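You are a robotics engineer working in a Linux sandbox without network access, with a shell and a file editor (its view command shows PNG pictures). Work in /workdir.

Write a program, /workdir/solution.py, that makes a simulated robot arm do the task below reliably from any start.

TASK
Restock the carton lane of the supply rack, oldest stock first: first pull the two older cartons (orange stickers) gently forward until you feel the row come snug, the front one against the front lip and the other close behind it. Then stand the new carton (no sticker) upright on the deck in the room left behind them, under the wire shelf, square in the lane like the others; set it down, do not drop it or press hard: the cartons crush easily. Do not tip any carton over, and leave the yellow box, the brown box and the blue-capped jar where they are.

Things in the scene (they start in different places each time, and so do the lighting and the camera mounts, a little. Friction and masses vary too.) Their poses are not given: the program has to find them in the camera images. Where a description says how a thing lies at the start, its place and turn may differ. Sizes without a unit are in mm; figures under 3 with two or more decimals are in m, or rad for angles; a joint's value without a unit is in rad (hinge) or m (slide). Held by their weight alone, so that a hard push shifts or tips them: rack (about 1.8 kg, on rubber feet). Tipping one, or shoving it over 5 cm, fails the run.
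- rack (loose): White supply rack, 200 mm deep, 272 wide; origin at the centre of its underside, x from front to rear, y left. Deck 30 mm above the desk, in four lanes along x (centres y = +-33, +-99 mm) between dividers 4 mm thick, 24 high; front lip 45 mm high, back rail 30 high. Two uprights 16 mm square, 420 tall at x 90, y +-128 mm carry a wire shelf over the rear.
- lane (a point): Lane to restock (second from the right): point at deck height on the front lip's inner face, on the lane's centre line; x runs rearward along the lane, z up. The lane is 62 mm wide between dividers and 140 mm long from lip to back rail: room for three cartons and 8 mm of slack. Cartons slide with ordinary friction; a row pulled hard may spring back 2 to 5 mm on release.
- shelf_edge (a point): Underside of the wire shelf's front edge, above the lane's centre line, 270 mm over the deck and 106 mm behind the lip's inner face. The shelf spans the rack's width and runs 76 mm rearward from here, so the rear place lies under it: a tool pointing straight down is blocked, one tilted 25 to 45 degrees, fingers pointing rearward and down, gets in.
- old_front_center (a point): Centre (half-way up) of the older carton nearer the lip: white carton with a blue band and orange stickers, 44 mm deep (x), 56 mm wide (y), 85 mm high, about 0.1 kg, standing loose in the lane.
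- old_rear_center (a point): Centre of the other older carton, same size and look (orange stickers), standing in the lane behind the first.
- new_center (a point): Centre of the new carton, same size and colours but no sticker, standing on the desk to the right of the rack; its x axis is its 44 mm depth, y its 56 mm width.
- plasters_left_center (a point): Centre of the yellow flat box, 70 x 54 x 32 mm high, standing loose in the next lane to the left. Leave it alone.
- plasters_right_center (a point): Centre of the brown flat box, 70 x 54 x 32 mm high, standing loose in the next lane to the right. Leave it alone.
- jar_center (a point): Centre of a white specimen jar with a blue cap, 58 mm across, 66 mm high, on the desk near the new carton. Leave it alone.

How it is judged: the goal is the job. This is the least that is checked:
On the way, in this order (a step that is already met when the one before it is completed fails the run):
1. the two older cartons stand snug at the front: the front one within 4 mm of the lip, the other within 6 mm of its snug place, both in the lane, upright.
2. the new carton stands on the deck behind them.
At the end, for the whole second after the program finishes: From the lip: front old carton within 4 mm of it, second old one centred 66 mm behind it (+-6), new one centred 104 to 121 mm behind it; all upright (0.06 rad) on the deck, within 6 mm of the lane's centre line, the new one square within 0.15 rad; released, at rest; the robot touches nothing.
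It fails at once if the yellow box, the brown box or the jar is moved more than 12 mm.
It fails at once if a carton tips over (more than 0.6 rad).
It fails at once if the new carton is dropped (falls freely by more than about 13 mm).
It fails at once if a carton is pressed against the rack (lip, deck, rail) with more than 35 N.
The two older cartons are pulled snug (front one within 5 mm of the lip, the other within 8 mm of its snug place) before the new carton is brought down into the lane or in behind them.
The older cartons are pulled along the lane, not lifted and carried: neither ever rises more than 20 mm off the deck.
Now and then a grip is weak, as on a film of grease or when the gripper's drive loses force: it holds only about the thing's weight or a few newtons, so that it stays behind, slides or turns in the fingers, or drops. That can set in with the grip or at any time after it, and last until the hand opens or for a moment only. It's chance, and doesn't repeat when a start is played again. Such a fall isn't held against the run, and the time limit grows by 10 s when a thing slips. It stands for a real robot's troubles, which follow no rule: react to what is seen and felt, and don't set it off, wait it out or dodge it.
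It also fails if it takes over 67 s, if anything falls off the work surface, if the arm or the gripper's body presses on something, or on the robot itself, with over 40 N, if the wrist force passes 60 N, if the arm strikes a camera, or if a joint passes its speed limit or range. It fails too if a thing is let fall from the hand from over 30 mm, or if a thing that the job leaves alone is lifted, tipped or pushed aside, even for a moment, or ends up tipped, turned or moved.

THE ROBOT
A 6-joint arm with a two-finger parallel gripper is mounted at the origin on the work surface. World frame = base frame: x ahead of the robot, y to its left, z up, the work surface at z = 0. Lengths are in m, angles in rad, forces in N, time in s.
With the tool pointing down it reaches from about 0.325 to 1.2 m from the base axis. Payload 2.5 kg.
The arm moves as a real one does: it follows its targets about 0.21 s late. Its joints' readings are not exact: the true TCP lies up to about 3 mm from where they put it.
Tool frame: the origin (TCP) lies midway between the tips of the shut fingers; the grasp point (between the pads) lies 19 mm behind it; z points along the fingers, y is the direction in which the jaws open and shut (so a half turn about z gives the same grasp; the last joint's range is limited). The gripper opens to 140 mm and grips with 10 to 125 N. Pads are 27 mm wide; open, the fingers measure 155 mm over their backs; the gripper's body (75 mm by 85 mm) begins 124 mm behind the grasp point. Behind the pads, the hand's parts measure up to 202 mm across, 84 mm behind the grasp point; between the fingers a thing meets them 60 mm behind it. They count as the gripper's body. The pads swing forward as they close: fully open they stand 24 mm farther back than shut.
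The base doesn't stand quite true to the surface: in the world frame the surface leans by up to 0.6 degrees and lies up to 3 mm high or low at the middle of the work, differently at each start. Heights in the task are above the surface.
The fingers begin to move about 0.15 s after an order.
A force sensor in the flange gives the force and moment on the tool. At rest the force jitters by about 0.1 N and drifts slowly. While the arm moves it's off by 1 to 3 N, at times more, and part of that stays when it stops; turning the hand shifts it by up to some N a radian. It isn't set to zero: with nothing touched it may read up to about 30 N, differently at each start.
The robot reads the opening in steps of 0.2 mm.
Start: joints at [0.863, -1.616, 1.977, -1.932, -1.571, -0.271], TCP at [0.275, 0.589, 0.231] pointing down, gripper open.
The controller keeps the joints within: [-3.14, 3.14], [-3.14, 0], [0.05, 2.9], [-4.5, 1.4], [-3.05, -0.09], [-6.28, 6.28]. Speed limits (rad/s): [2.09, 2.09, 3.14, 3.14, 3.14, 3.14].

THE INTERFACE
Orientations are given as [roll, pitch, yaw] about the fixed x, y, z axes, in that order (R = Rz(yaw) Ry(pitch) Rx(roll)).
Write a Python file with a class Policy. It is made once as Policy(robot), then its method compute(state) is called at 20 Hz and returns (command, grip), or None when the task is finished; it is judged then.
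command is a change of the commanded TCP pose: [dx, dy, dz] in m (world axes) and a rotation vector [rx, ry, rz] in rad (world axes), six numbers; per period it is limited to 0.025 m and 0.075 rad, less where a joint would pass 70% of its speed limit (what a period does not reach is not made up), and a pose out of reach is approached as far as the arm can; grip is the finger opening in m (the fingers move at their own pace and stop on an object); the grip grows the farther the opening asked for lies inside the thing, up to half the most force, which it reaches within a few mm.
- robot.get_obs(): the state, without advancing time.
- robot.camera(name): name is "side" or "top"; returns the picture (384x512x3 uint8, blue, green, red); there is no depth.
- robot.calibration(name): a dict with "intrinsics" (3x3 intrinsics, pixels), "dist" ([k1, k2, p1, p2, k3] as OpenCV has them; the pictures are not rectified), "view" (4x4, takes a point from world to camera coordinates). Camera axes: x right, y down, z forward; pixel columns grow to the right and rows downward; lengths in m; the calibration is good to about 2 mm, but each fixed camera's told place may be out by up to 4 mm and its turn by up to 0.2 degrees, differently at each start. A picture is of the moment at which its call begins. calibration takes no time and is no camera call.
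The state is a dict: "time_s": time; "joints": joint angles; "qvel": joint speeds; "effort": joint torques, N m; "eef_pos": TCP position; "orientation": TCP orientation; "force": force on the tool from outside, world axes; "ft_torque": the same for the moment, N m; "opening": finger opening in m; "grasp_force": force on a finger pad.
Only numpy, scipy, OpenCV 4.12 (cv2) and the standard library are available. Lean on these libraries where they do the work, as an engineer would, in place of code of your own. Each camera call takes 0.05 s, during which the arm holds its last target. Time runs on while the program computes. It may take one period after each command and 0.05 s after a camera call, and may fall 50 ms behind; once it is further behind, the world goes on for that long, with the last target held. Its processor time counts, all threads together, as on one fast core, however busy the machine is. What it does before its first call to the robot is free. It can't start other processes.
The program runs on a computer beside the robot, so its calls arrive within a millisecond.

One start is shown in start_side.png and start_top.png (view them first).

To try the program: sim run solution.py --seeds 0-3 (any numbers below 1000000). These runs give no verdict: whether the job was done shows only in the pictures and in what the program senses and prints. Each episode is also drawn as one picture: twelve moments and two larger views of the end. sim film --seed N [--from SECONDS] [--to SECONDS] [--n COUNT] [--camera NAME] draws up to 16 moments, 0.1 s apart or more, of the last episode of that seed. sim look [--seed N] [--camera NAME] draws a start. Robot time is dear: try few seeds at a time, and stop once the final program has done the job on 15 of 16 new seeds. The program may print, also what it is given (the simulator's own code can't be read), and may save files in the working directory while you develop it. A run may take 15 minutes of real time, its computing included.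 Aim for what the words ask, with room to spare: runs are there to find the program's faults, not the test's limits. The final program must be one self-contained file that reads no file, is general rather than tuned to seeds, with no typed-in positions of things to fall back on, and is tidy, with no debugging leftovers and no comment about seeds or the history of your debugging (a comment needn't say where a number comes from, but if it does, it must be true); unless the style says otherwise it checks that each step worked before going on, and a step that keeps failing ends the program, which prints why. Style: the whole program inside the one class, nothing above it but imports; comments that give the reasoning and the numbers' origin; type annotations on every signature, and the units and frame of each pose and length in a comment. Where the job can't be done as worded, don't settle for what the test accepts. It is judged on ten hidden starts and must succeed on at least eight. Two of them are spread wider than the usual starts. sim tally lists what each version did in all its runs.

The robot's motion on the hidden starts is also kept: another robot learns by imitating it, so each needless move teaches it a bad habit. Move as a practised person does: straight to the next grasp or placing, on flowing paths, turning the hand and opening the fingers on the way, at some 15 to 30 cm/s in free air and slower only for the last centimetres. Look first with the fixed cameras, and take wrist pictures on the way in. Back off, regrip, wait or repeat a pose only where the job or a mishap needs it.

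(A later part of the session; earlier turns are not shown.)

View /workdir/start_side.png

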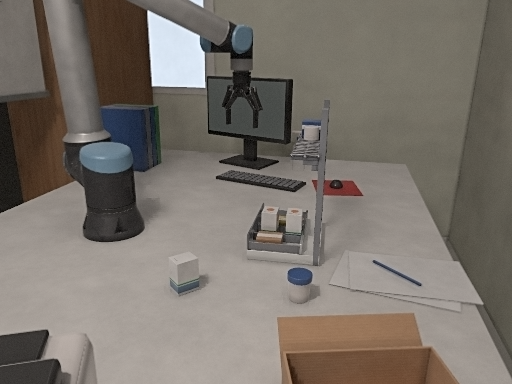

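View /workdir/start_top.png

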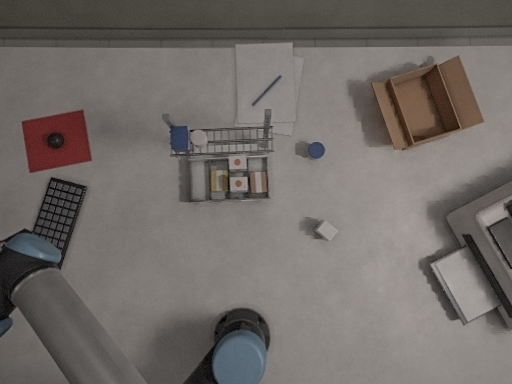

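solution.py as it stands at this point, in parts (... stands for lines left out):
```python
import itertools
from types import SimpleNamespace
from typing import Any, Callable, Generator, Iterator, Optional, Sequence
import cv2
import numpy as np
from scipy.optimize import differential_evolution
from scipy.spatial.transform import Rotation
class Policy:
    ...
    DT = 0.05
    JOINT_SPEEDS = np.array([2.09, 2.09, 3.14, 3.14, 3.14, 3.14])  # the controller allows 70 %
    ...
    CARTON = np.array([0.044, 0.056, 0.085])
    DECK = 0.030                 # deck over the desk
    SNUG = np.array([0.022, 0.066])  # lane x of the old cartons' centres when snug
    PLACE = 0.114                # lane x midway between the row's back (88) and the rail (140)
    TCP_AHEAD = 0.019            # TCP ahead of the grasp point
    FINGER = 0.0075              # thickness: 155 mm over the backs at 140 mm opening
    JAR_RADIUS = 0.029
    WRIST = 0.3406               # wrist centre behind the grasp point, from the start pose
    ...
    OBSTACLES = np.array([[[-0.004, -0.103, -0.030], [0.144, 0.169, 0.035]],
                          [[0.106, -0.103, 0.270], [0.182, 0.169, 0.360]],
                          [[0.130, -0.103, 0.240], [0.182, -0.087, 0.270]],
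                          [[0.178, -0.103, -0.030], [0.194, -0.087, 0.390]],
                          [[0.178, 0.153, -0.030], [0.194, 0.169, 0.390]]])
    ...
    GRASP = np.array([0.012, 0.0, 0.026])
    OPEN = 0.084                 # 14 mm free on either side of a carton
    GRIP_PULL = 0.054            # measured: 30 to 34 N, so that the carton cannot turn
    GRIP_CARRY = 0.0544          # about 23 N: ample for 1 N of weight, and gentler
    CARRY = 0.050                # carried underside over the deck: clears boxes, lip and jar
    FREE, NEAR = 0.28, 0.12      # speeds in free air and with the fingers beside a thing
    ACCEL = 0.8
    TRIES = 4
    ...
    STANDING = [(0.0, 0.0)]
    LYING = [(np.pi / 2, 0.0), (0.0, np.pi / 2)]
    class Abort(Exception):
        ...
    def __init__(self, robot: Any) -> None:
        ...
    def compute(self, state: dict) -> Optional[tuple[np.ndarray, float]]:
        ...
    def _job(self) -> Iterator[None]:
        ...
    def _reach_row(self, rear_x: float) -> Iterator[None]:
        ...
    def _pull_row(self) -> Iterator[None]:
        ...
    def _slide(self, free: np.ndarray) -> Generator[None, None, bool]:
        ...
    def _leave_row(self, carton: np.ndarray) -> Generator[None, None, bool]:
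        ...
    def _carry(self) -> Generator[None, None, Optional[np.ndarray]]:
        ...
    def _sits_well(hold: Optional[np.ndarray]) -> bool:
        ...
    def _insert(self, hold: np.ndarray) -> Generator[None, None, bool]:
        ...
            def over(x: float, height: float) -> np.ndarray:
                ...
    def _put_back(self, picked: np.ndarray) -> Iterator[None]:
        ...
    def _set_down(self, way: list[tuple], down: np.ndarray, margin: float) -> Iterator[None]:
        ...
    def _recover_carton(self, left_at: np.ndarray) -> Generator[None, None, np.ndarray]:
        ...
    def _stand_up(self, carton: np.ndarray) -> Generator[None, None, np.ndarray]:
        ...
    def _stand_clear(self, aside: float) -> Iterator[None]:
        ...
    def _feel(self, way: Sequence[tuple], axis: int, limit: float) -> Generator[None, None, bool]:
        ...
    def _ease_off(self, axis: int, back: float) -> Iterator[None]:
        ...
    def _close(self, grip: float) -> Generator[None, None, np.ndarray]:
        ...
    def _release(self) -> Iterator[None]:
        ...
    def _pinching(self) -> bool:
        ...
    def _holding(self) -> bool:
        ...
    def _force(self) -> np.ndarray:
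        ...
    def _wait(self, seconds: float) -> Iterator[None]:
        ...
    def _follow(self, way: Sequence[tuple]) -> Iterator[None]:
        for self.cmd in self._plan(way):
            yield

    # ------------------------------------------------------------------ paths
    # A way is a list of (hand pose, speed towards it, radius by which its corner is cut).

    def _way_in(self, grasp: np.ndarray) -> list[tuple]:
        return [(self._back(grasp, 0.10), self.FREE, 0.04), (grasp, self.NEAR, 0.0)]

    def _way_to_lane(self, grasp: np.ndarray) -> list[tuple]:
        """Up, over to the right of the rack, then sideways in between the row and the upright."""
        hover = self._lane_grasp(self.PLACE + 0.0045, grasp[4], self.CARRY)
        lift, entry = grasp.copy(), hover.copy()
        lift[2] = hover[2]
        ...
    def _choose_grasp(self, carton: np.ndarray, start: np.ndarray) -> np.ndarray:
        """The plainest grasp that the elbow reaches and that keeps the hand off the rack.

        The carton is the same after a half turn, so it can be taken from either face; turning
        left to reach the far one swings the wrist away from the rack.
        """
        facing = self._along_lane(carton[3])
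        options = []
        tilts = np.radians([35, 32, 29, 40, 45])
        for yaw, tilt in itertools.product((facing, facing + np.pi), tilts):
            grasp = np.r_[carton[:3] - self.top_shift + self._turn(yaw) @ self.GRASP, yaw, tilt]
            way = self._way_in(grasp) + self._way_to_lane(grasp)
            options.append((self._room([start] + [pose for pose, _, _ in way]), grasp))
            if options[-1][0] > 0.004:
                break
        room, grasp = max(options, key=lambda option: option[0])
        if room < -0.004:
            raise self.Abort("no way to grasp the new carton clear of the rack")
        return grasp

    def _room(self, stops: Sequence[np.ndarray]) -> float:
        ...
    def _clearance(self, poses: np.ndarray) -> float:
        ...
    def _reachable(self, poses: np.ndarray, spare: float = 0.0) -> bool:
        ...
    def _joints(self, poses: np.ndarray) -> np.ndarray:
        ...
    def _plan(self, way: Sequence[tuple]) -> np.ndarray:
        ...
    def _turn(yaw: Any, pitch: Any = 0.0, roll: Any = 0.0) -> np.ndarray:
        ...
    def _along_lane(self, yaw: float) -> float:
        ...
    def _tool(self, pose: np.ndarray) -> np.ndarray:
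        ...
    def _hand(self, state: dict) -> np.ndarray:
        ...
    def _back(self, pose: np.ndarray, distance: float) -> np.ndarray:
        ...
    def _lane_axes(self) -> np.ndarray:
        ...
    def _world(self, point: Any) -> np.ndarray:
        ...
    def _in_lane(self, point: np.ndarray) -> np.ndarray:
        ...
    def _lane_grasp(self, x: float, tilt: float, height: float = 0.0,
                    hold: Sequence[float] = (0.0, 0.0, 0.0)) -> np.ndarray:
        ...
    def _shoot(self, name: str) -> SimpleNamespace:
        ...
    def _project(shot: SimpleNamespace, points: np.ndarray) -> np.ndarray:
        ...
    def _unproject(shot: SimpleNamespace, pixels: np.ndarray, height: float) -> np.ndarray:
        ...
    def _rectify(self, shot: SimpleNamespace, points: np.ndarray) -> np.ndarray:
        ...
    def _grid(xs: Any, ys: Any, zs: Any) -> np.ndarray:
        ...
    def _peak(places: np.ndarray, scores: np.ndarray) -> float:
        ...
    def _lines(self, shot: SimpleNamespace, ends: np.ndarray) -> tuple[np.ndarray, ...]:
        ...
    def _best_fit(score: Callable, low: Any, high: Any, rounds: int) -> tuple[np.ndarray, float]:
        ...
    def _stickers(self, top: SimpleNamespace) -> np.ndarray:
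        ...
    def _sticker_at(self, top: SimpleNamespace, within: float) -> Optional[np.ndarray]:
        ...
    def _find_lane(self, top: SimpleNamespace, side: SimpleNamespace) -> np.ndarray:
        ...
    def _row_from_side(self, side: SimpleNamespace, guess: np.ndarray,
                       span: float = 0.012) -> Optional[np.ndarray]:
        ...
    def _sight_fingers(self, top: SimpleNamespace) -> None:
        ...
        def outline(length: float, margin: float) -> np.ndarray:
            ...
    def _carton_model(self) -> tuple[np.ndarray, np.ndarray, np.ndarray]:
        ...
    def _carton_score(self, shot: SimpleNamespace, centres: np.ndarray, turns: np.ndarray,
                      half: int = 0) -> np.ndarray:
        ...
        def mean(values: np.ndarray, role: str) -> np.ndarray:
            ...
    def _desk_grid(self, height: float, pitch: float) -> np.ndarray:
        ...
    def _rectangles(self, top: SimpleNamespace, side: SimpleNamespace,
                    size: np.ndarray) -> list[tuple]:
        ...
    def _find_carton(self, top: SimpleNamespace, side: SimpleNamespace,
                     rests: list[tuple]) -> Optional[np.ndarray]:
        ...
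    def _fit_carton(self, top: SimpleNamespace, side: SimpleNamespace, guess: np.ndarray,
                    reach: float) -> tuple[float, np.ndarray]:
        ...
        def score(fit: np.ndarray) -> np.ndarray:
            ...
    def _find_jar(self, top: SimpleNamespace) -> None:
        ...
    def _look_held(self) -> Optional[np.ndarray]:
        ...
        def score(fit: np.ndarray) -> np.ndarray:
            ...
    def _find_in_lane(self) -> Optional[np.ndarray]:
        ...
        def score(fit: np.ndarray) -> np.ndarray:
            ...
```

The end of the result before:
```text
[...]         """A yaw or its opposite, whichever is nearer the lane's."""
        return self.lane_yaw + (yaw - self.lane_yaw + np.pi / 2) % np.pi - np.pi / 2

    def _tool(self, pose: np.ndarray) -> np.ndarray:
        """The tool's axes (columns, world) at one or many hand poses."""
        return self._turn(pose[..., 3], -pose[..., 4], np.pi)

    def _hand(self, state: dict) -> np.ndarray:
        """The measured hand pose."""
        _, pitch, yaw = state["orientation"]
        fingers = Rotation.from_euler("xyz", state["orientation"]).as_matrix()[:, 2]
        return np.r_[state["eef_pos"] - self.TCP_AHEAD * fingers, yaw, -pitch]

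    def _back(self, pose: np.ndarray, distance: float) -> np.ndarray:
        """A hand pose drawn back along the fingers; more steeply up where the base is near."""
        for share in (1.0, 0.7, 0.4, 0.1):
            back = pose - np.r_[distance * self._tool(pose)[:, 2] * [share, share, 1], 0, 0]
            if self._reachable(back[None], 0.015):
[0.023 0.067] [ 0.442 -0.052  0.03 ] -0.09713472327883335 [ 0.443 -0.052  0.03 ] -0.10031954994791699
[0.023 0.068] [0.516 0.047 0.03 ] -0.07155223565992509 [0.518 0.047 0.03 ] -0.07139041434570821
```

```bash
cd /workdir; cat > e10.py <<'E'
exec(open('ed.py').read())
rep("        if room < -0.004:\n","        if room < -0.004:  # the spheres are about that much bigger than the hand\n")
rep("""    def _way_in(self, grasp: np.ndarray) -> list[tuple]:
""","""    def _way_in(self, grasp: np.ndarray) -> list[tuple]:
        \"\"\"To a grasp, the last 10 cm along the fingers so that they pass beside the carton.\"\"\"
""")
save()
E
python3 e10.py; sed -i 's/  # the spheres are about that much bigger than the hand/  # the spheres err on the large side/' solution.py; rm pics/film_*; sim run solution.py --seeds 2000-2007 | grep -v picture;
```

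```text
seed 2000: ran (18.02 s, 0.33 s of it while the program computed)
  peaks (forces smoothed over 0.04 s; joint_speed as a share of its limit): {'wrist_N': 7.92, 'joint_speed': 0.38}
seed 2001: ran (18.06 s, 0.31 s of it while the program computed)
  peaks (forces smoothed over 0.04 s; joint_speed as a share of its limit): {'wrist_N': 10.51, 'joint_speed': 0.36}
seed 2002: ran (17.87 s, 0.32 s of it while the program computed)
  peaks (forces smoothed over 0.04 s; joint_speed as a share of its limit): {'wrist_N': 10.62, 'joint_speed': 0.37}
seed 2003: ran (17.62 s, 0.32 s of it while the program computed)
  peaks (forces smoothed over 0.04 s; joint_speed as a share of its limit): {'wrist_N': 7.72, 'joint_speed': 0.45}
seed 2004: ran (17.2 s, 0.3 s of it while the program computed)
  peaks (forces smoothed over 0.04 s; joint_speed as a share of its limit): {'wrist_N': 10.22, 'joint_speed': 0.57}
seed 2005: ran (17.35 s, 0.3 s of it while the program computed)
  peaks (forces smoothed over 0.04 s; joint_speed as a share of its limit): {'wrist_N': 8.86, 'joint_speed': 0.37}
seed 2006: ran (18.09 s, 0.29 s of it while the program computed)
  peaks (forces smoothed over 0.04 s; joint_speed as a share of its limit): {'wrist_N': 9.36, 'joint_speed': 0.44}
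seed 2007: ran (18.32 s, 0.33 s of it while the program computed)
  peaks (forces smoothed over 0.04 s; joint_speed as a share of its limit): {'wrist_N': 11.27, 'joint_speed': 0.39}
8 run
```

```bash
cd /workdir; sim run solution.py --seeds 2008-2015 | grep -v picture; cat > mont.py <<'E'
import cv2,glob,numpy as np,sys
fs=sorted(glob.glob('pics/film_*_2???.png'),key=lambda f:f[-8:]);o=[]
for f in fs:
    im=cv2.imread(f);t=im[675:,:600][130:290,120:440];s=im[675:,600:][200:360,250:420]
    x=cv2.resize(np.hstack([t,s]),None,fx=1.9,fy=1.9,interpolation=2);cv2.putText(x,f[-8:-4],(5,20),0,.7,(0,0,255),2);o.append(x)
for n,k in(('y',0),('z',8)): cv2.imwrite(f'pics/{n}.png',np.clip(np.vstack([np.hstack(o[i:i+2]) for i in range(k,k+8,2)])*1.2,0,255).astype(np.uint8))
print(len(fs))
E
python3 mont.py
```

View /workdir/pics/y.png

View /workdir/pics/z.png

```text
seed 2008: ran (17.81 s, 0.31 s of it while the program computed)
  peaks (forces smoothed over 0.04 s; joint_speed as a share of its limit): {'wrist_N': 7.7, 'joint_speed': 0.57}
seed 2009: ran (18.17 s, 0.32 s of it while the program computed)
  peaks (forces smoothed over 0.04 s; joint_speed as a share of its limit): {'wrist_N': 9.51, 'joint_speed': 0.45}
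seed 2010: ran (17.37 s, 0.32 s of it while the program computed)
  peaks (forces smoothed over 0.04 s; joint_speed as a share of its limit): {'wrist_N': 8.74, 'joint_speed': 0.46}
seed 2011: ran (18.57 s, 0.32 s of it while the program computed)
  peaks (forces smoothed over 0.04 s; joint_speed as a share of its limit): {'wrist_N': 9.91, 'joint_speed': 0.4}
seed 2012: ran (17.24 s, 0.34 s of it while the program computed)
  peaks (forces smoothed over 0.04 s; joint_speed as a share of its limit): {'wrist_N': 11.52, 'joint_speed': 0.42}
seed 2013: ran (18.33 s, 0.33 s of it while the program computed)
  peaks (forces smoothed over 0.04 s; joint_speed as a share of its limit): {'wrist_N': 8.36, 'joint_speed': 0.49}
seed 2014: ran (30.56 s, 0.31 s of it while the program computed)
  peaks (forces smoothed over 0.04 s; joint_speed as a share of its limit): {'wrist_N': 25.63, 'joint_speed': 0.48}
  printed:
    Something is in the way: lifting and trying again.
    Something is in the way: lifting and trying again.
    The new carton slipped or would not go in: taking it afresh.
seed 2015: ran (16.75 s, 0.3 s of it while the program computed)
  peaks (forces smoothed over 0.04 s; joint_speed as a share of its limit): {'wrist_N': 8.36, 'joint_speed': 0.34}
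8 run
16
```

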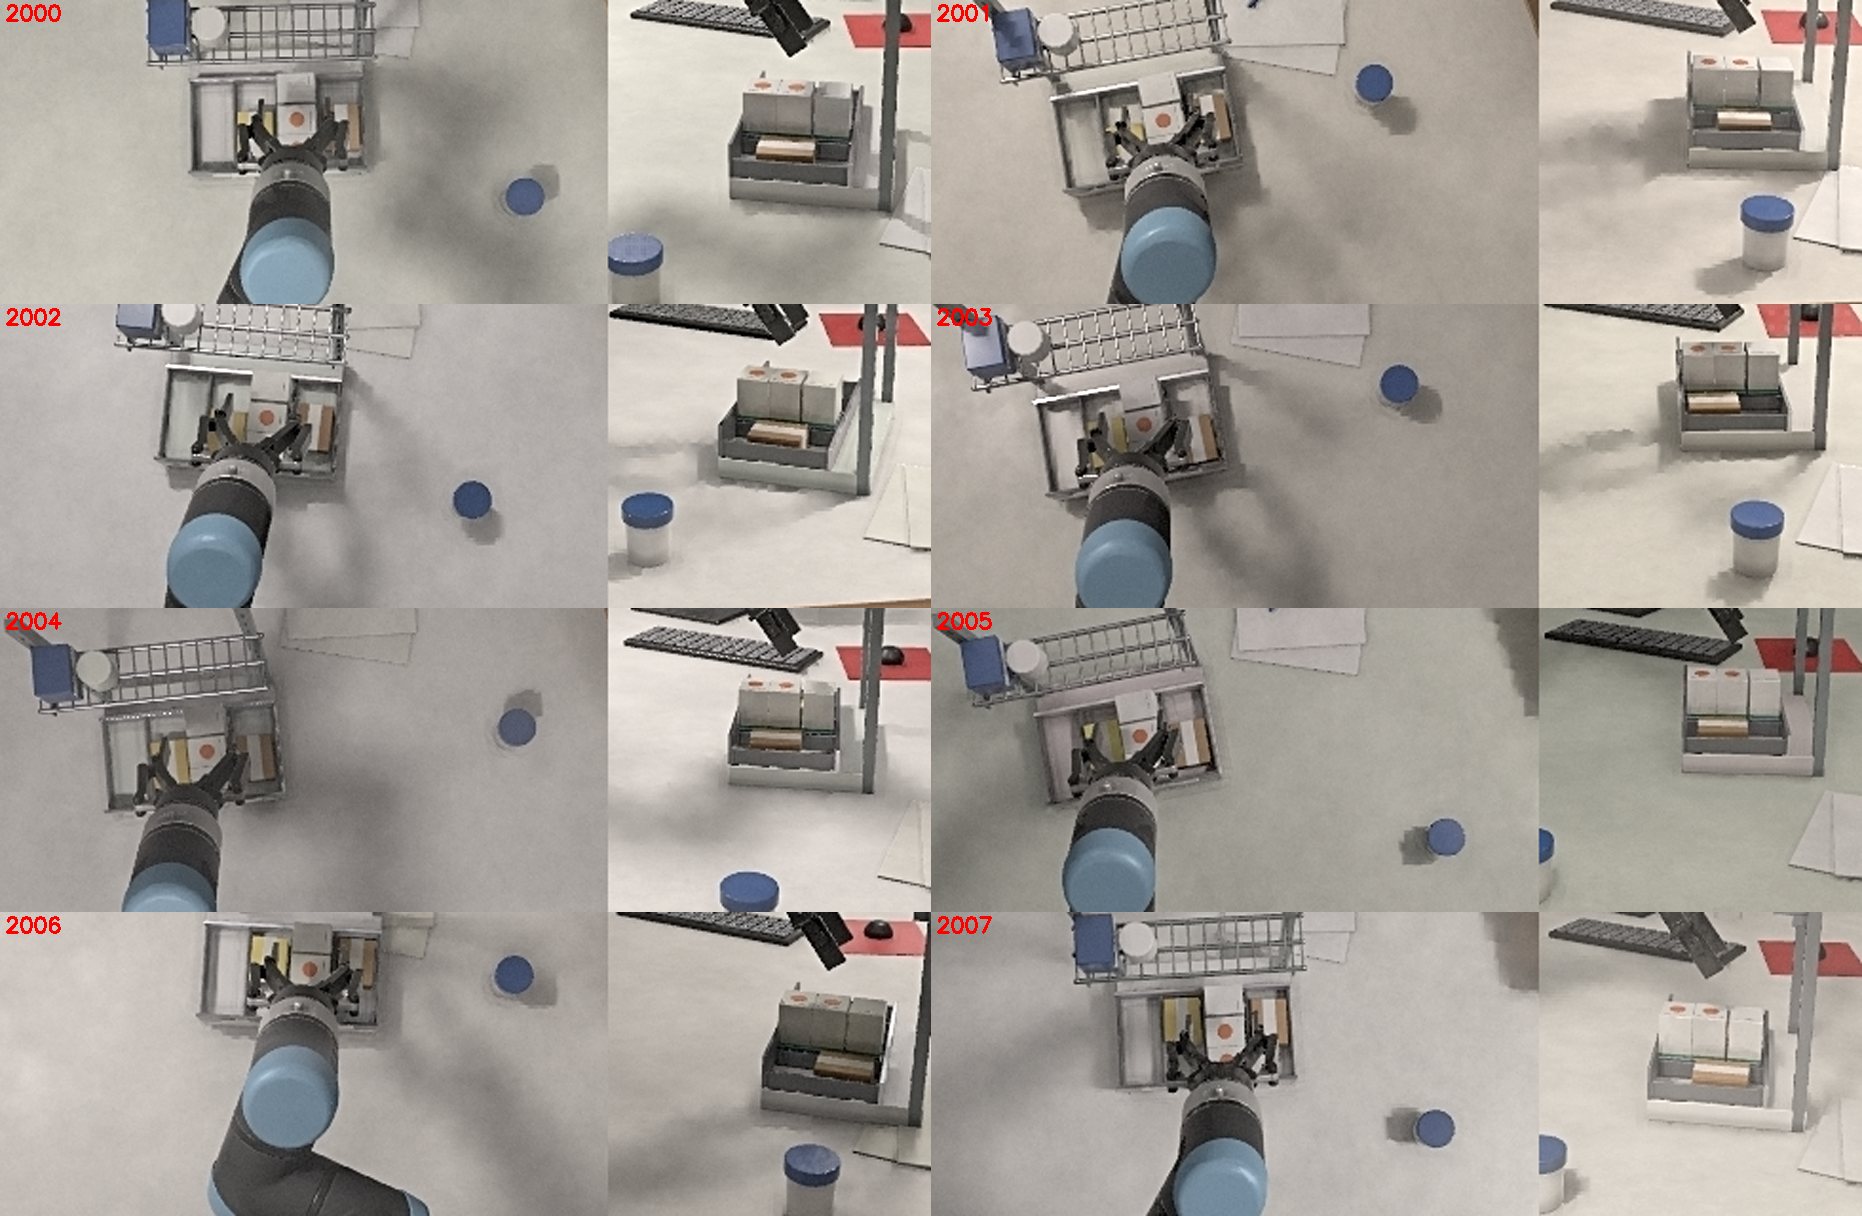

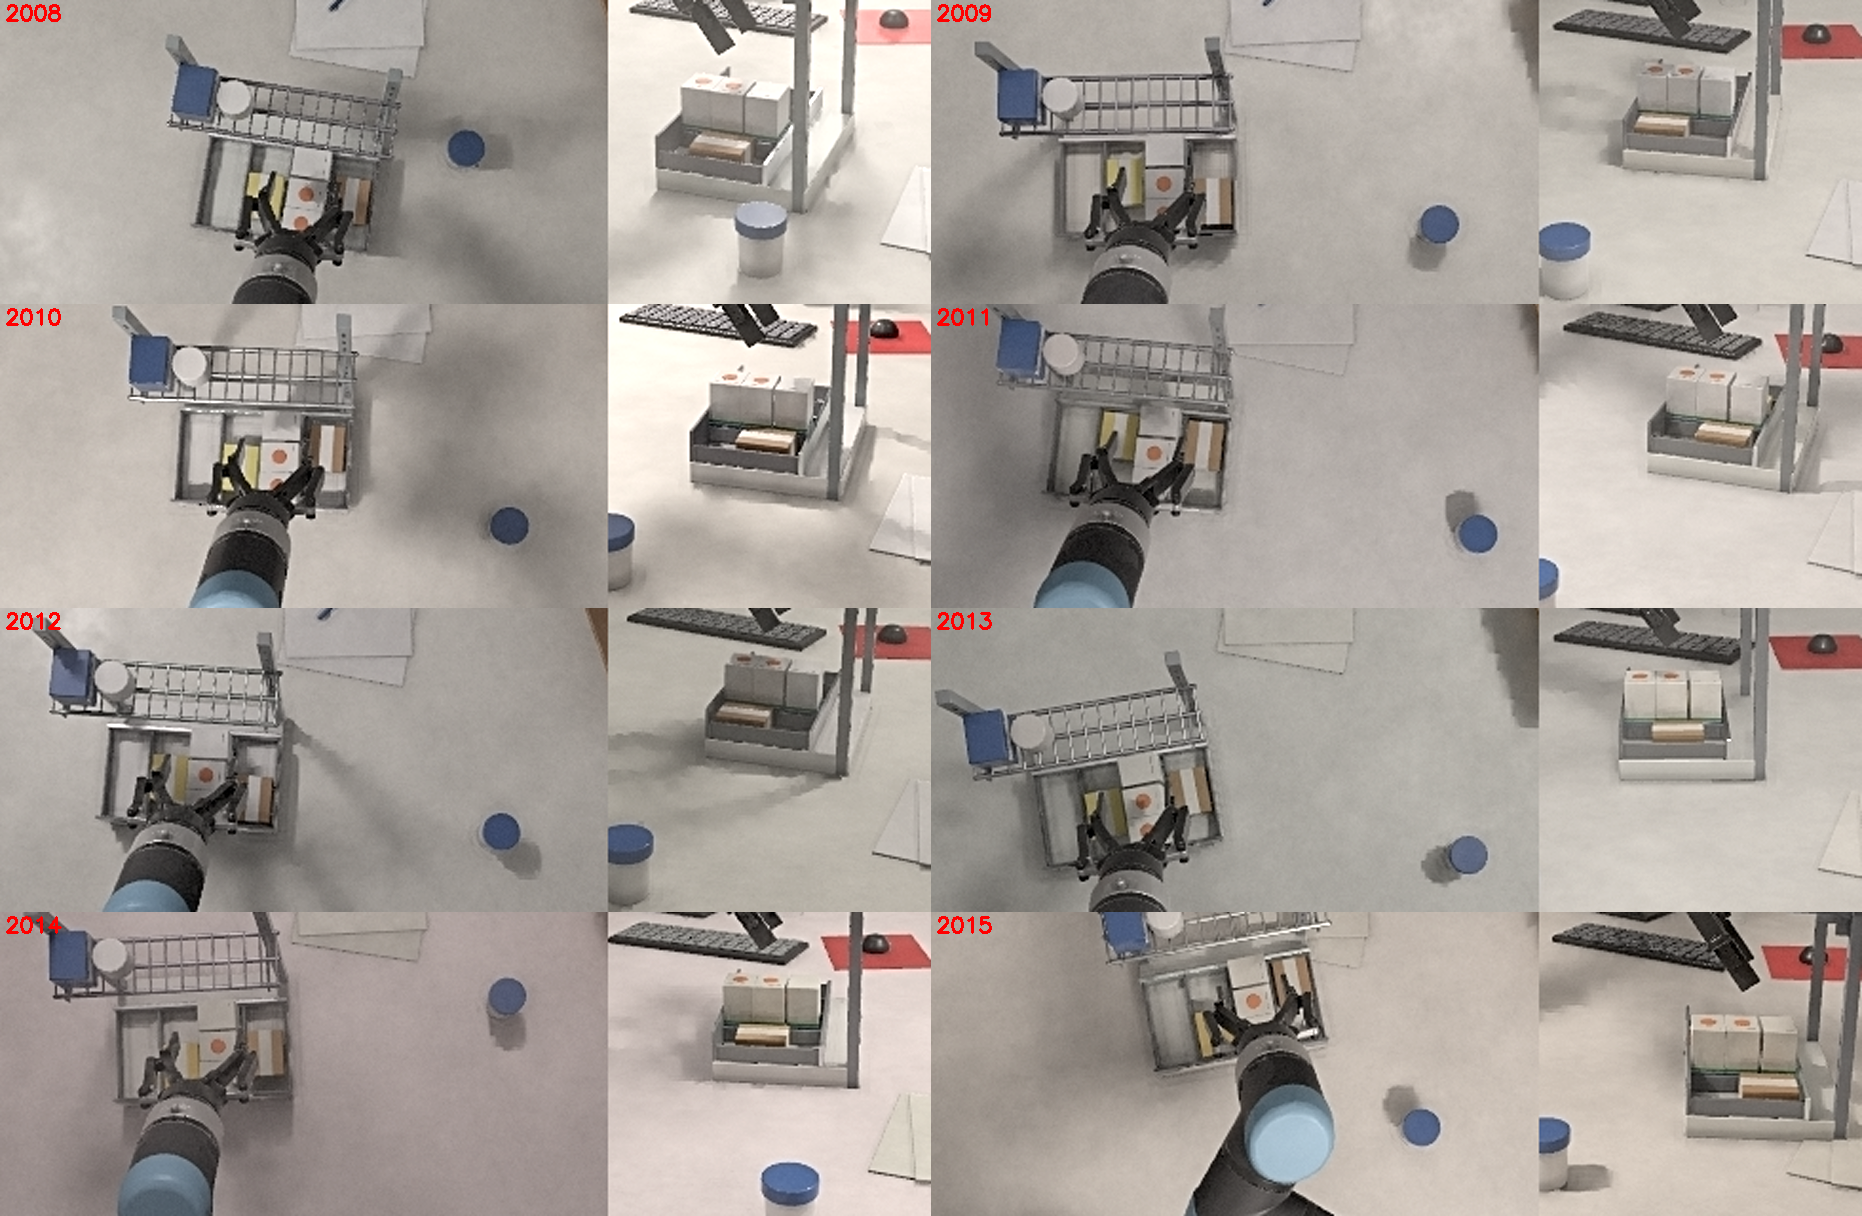

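```bash
cd /workdir && sim film --seed 2014 --from 9 --to 21 --n 16; sim tally | tail -15; python3 -m py_compile solution.py && wc -l solution.py
```

```text
picture: /workdir/pics/part_3_2014.png
version 1, probe.py: 16 runs, on seeds 0-15; peak wrist force 0 N, highest fall 0 mm, largest shift of a thing to be left alone 0 mm
version 2, exp1.py: 1 runs, on seeds 6; peak wrist force 9 N, highest fall 0 mm, largest shift of a thing to be left alone 2 mm
version 3, dev.py: 4 runs, on seeds 0-3; peak wrist force 18 N, highest fall 0 mm, largest shift of a thing to be left alone 0 mm
version 4, dev.py: 4 runs, on seeds 0-3; peak wrist force 18 N, highest fall 0 mm, largest shift of a thing to be left alone 0 mm
version 5, dev.py: 8 runs, on seeds 4-11; peak wrist force 45 N, highest fall 0 mm, largest shift of a thing to be left alone 2 mm
version 6, dev2.py: 4 runs, on seeds 7-10; peak wrist force 28 N, highest fall 60 mm, largest shift of a thing to be left alone 49 mm
version 7, dev2.py: 6 runs, on seeds 0-4,8; peak wrist force 25 N, highest fall 59 mm, largest shift of a thing to be left alone 5 mm
version 8, probe.py: 32 runs, on seeds 100-131; peak wrist force 0 N, highest fall 0 mm, largest shift of a thing to be left alone 0 mm
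version 9, dev.py: 6 runs, on seeds 102,106-107,117,124,128; peak wrist force 11 N, highest fall 0 mm, largest shift of a thing to be left alone 0 mm
version 10, solution.py as it stands: 16 runs, on seeds 2000-2015; peak wrist force 26 N, highest fall 0 mm, largest shift of a thing to be left alone 1 mm
1047 solution.py
```

View /workdir/pics/part_3_2014.png

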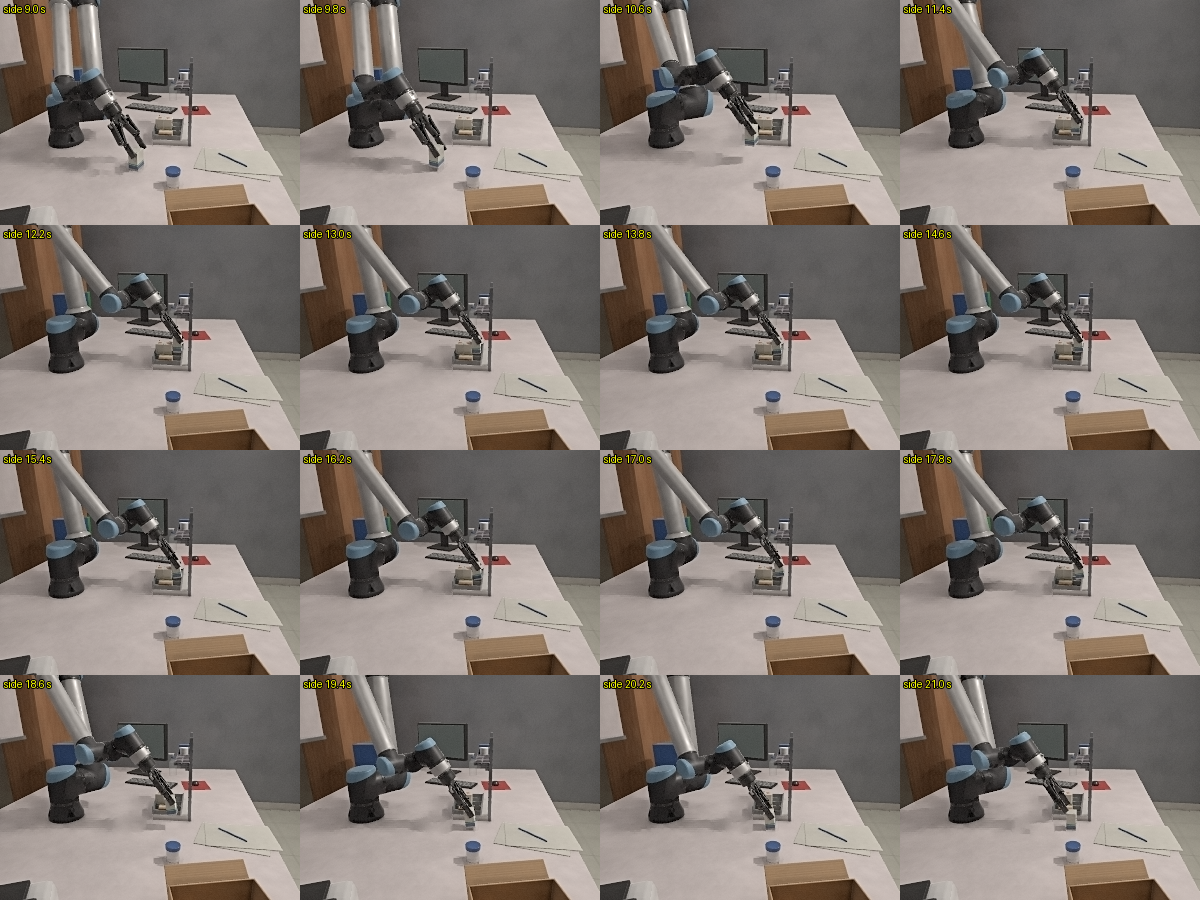

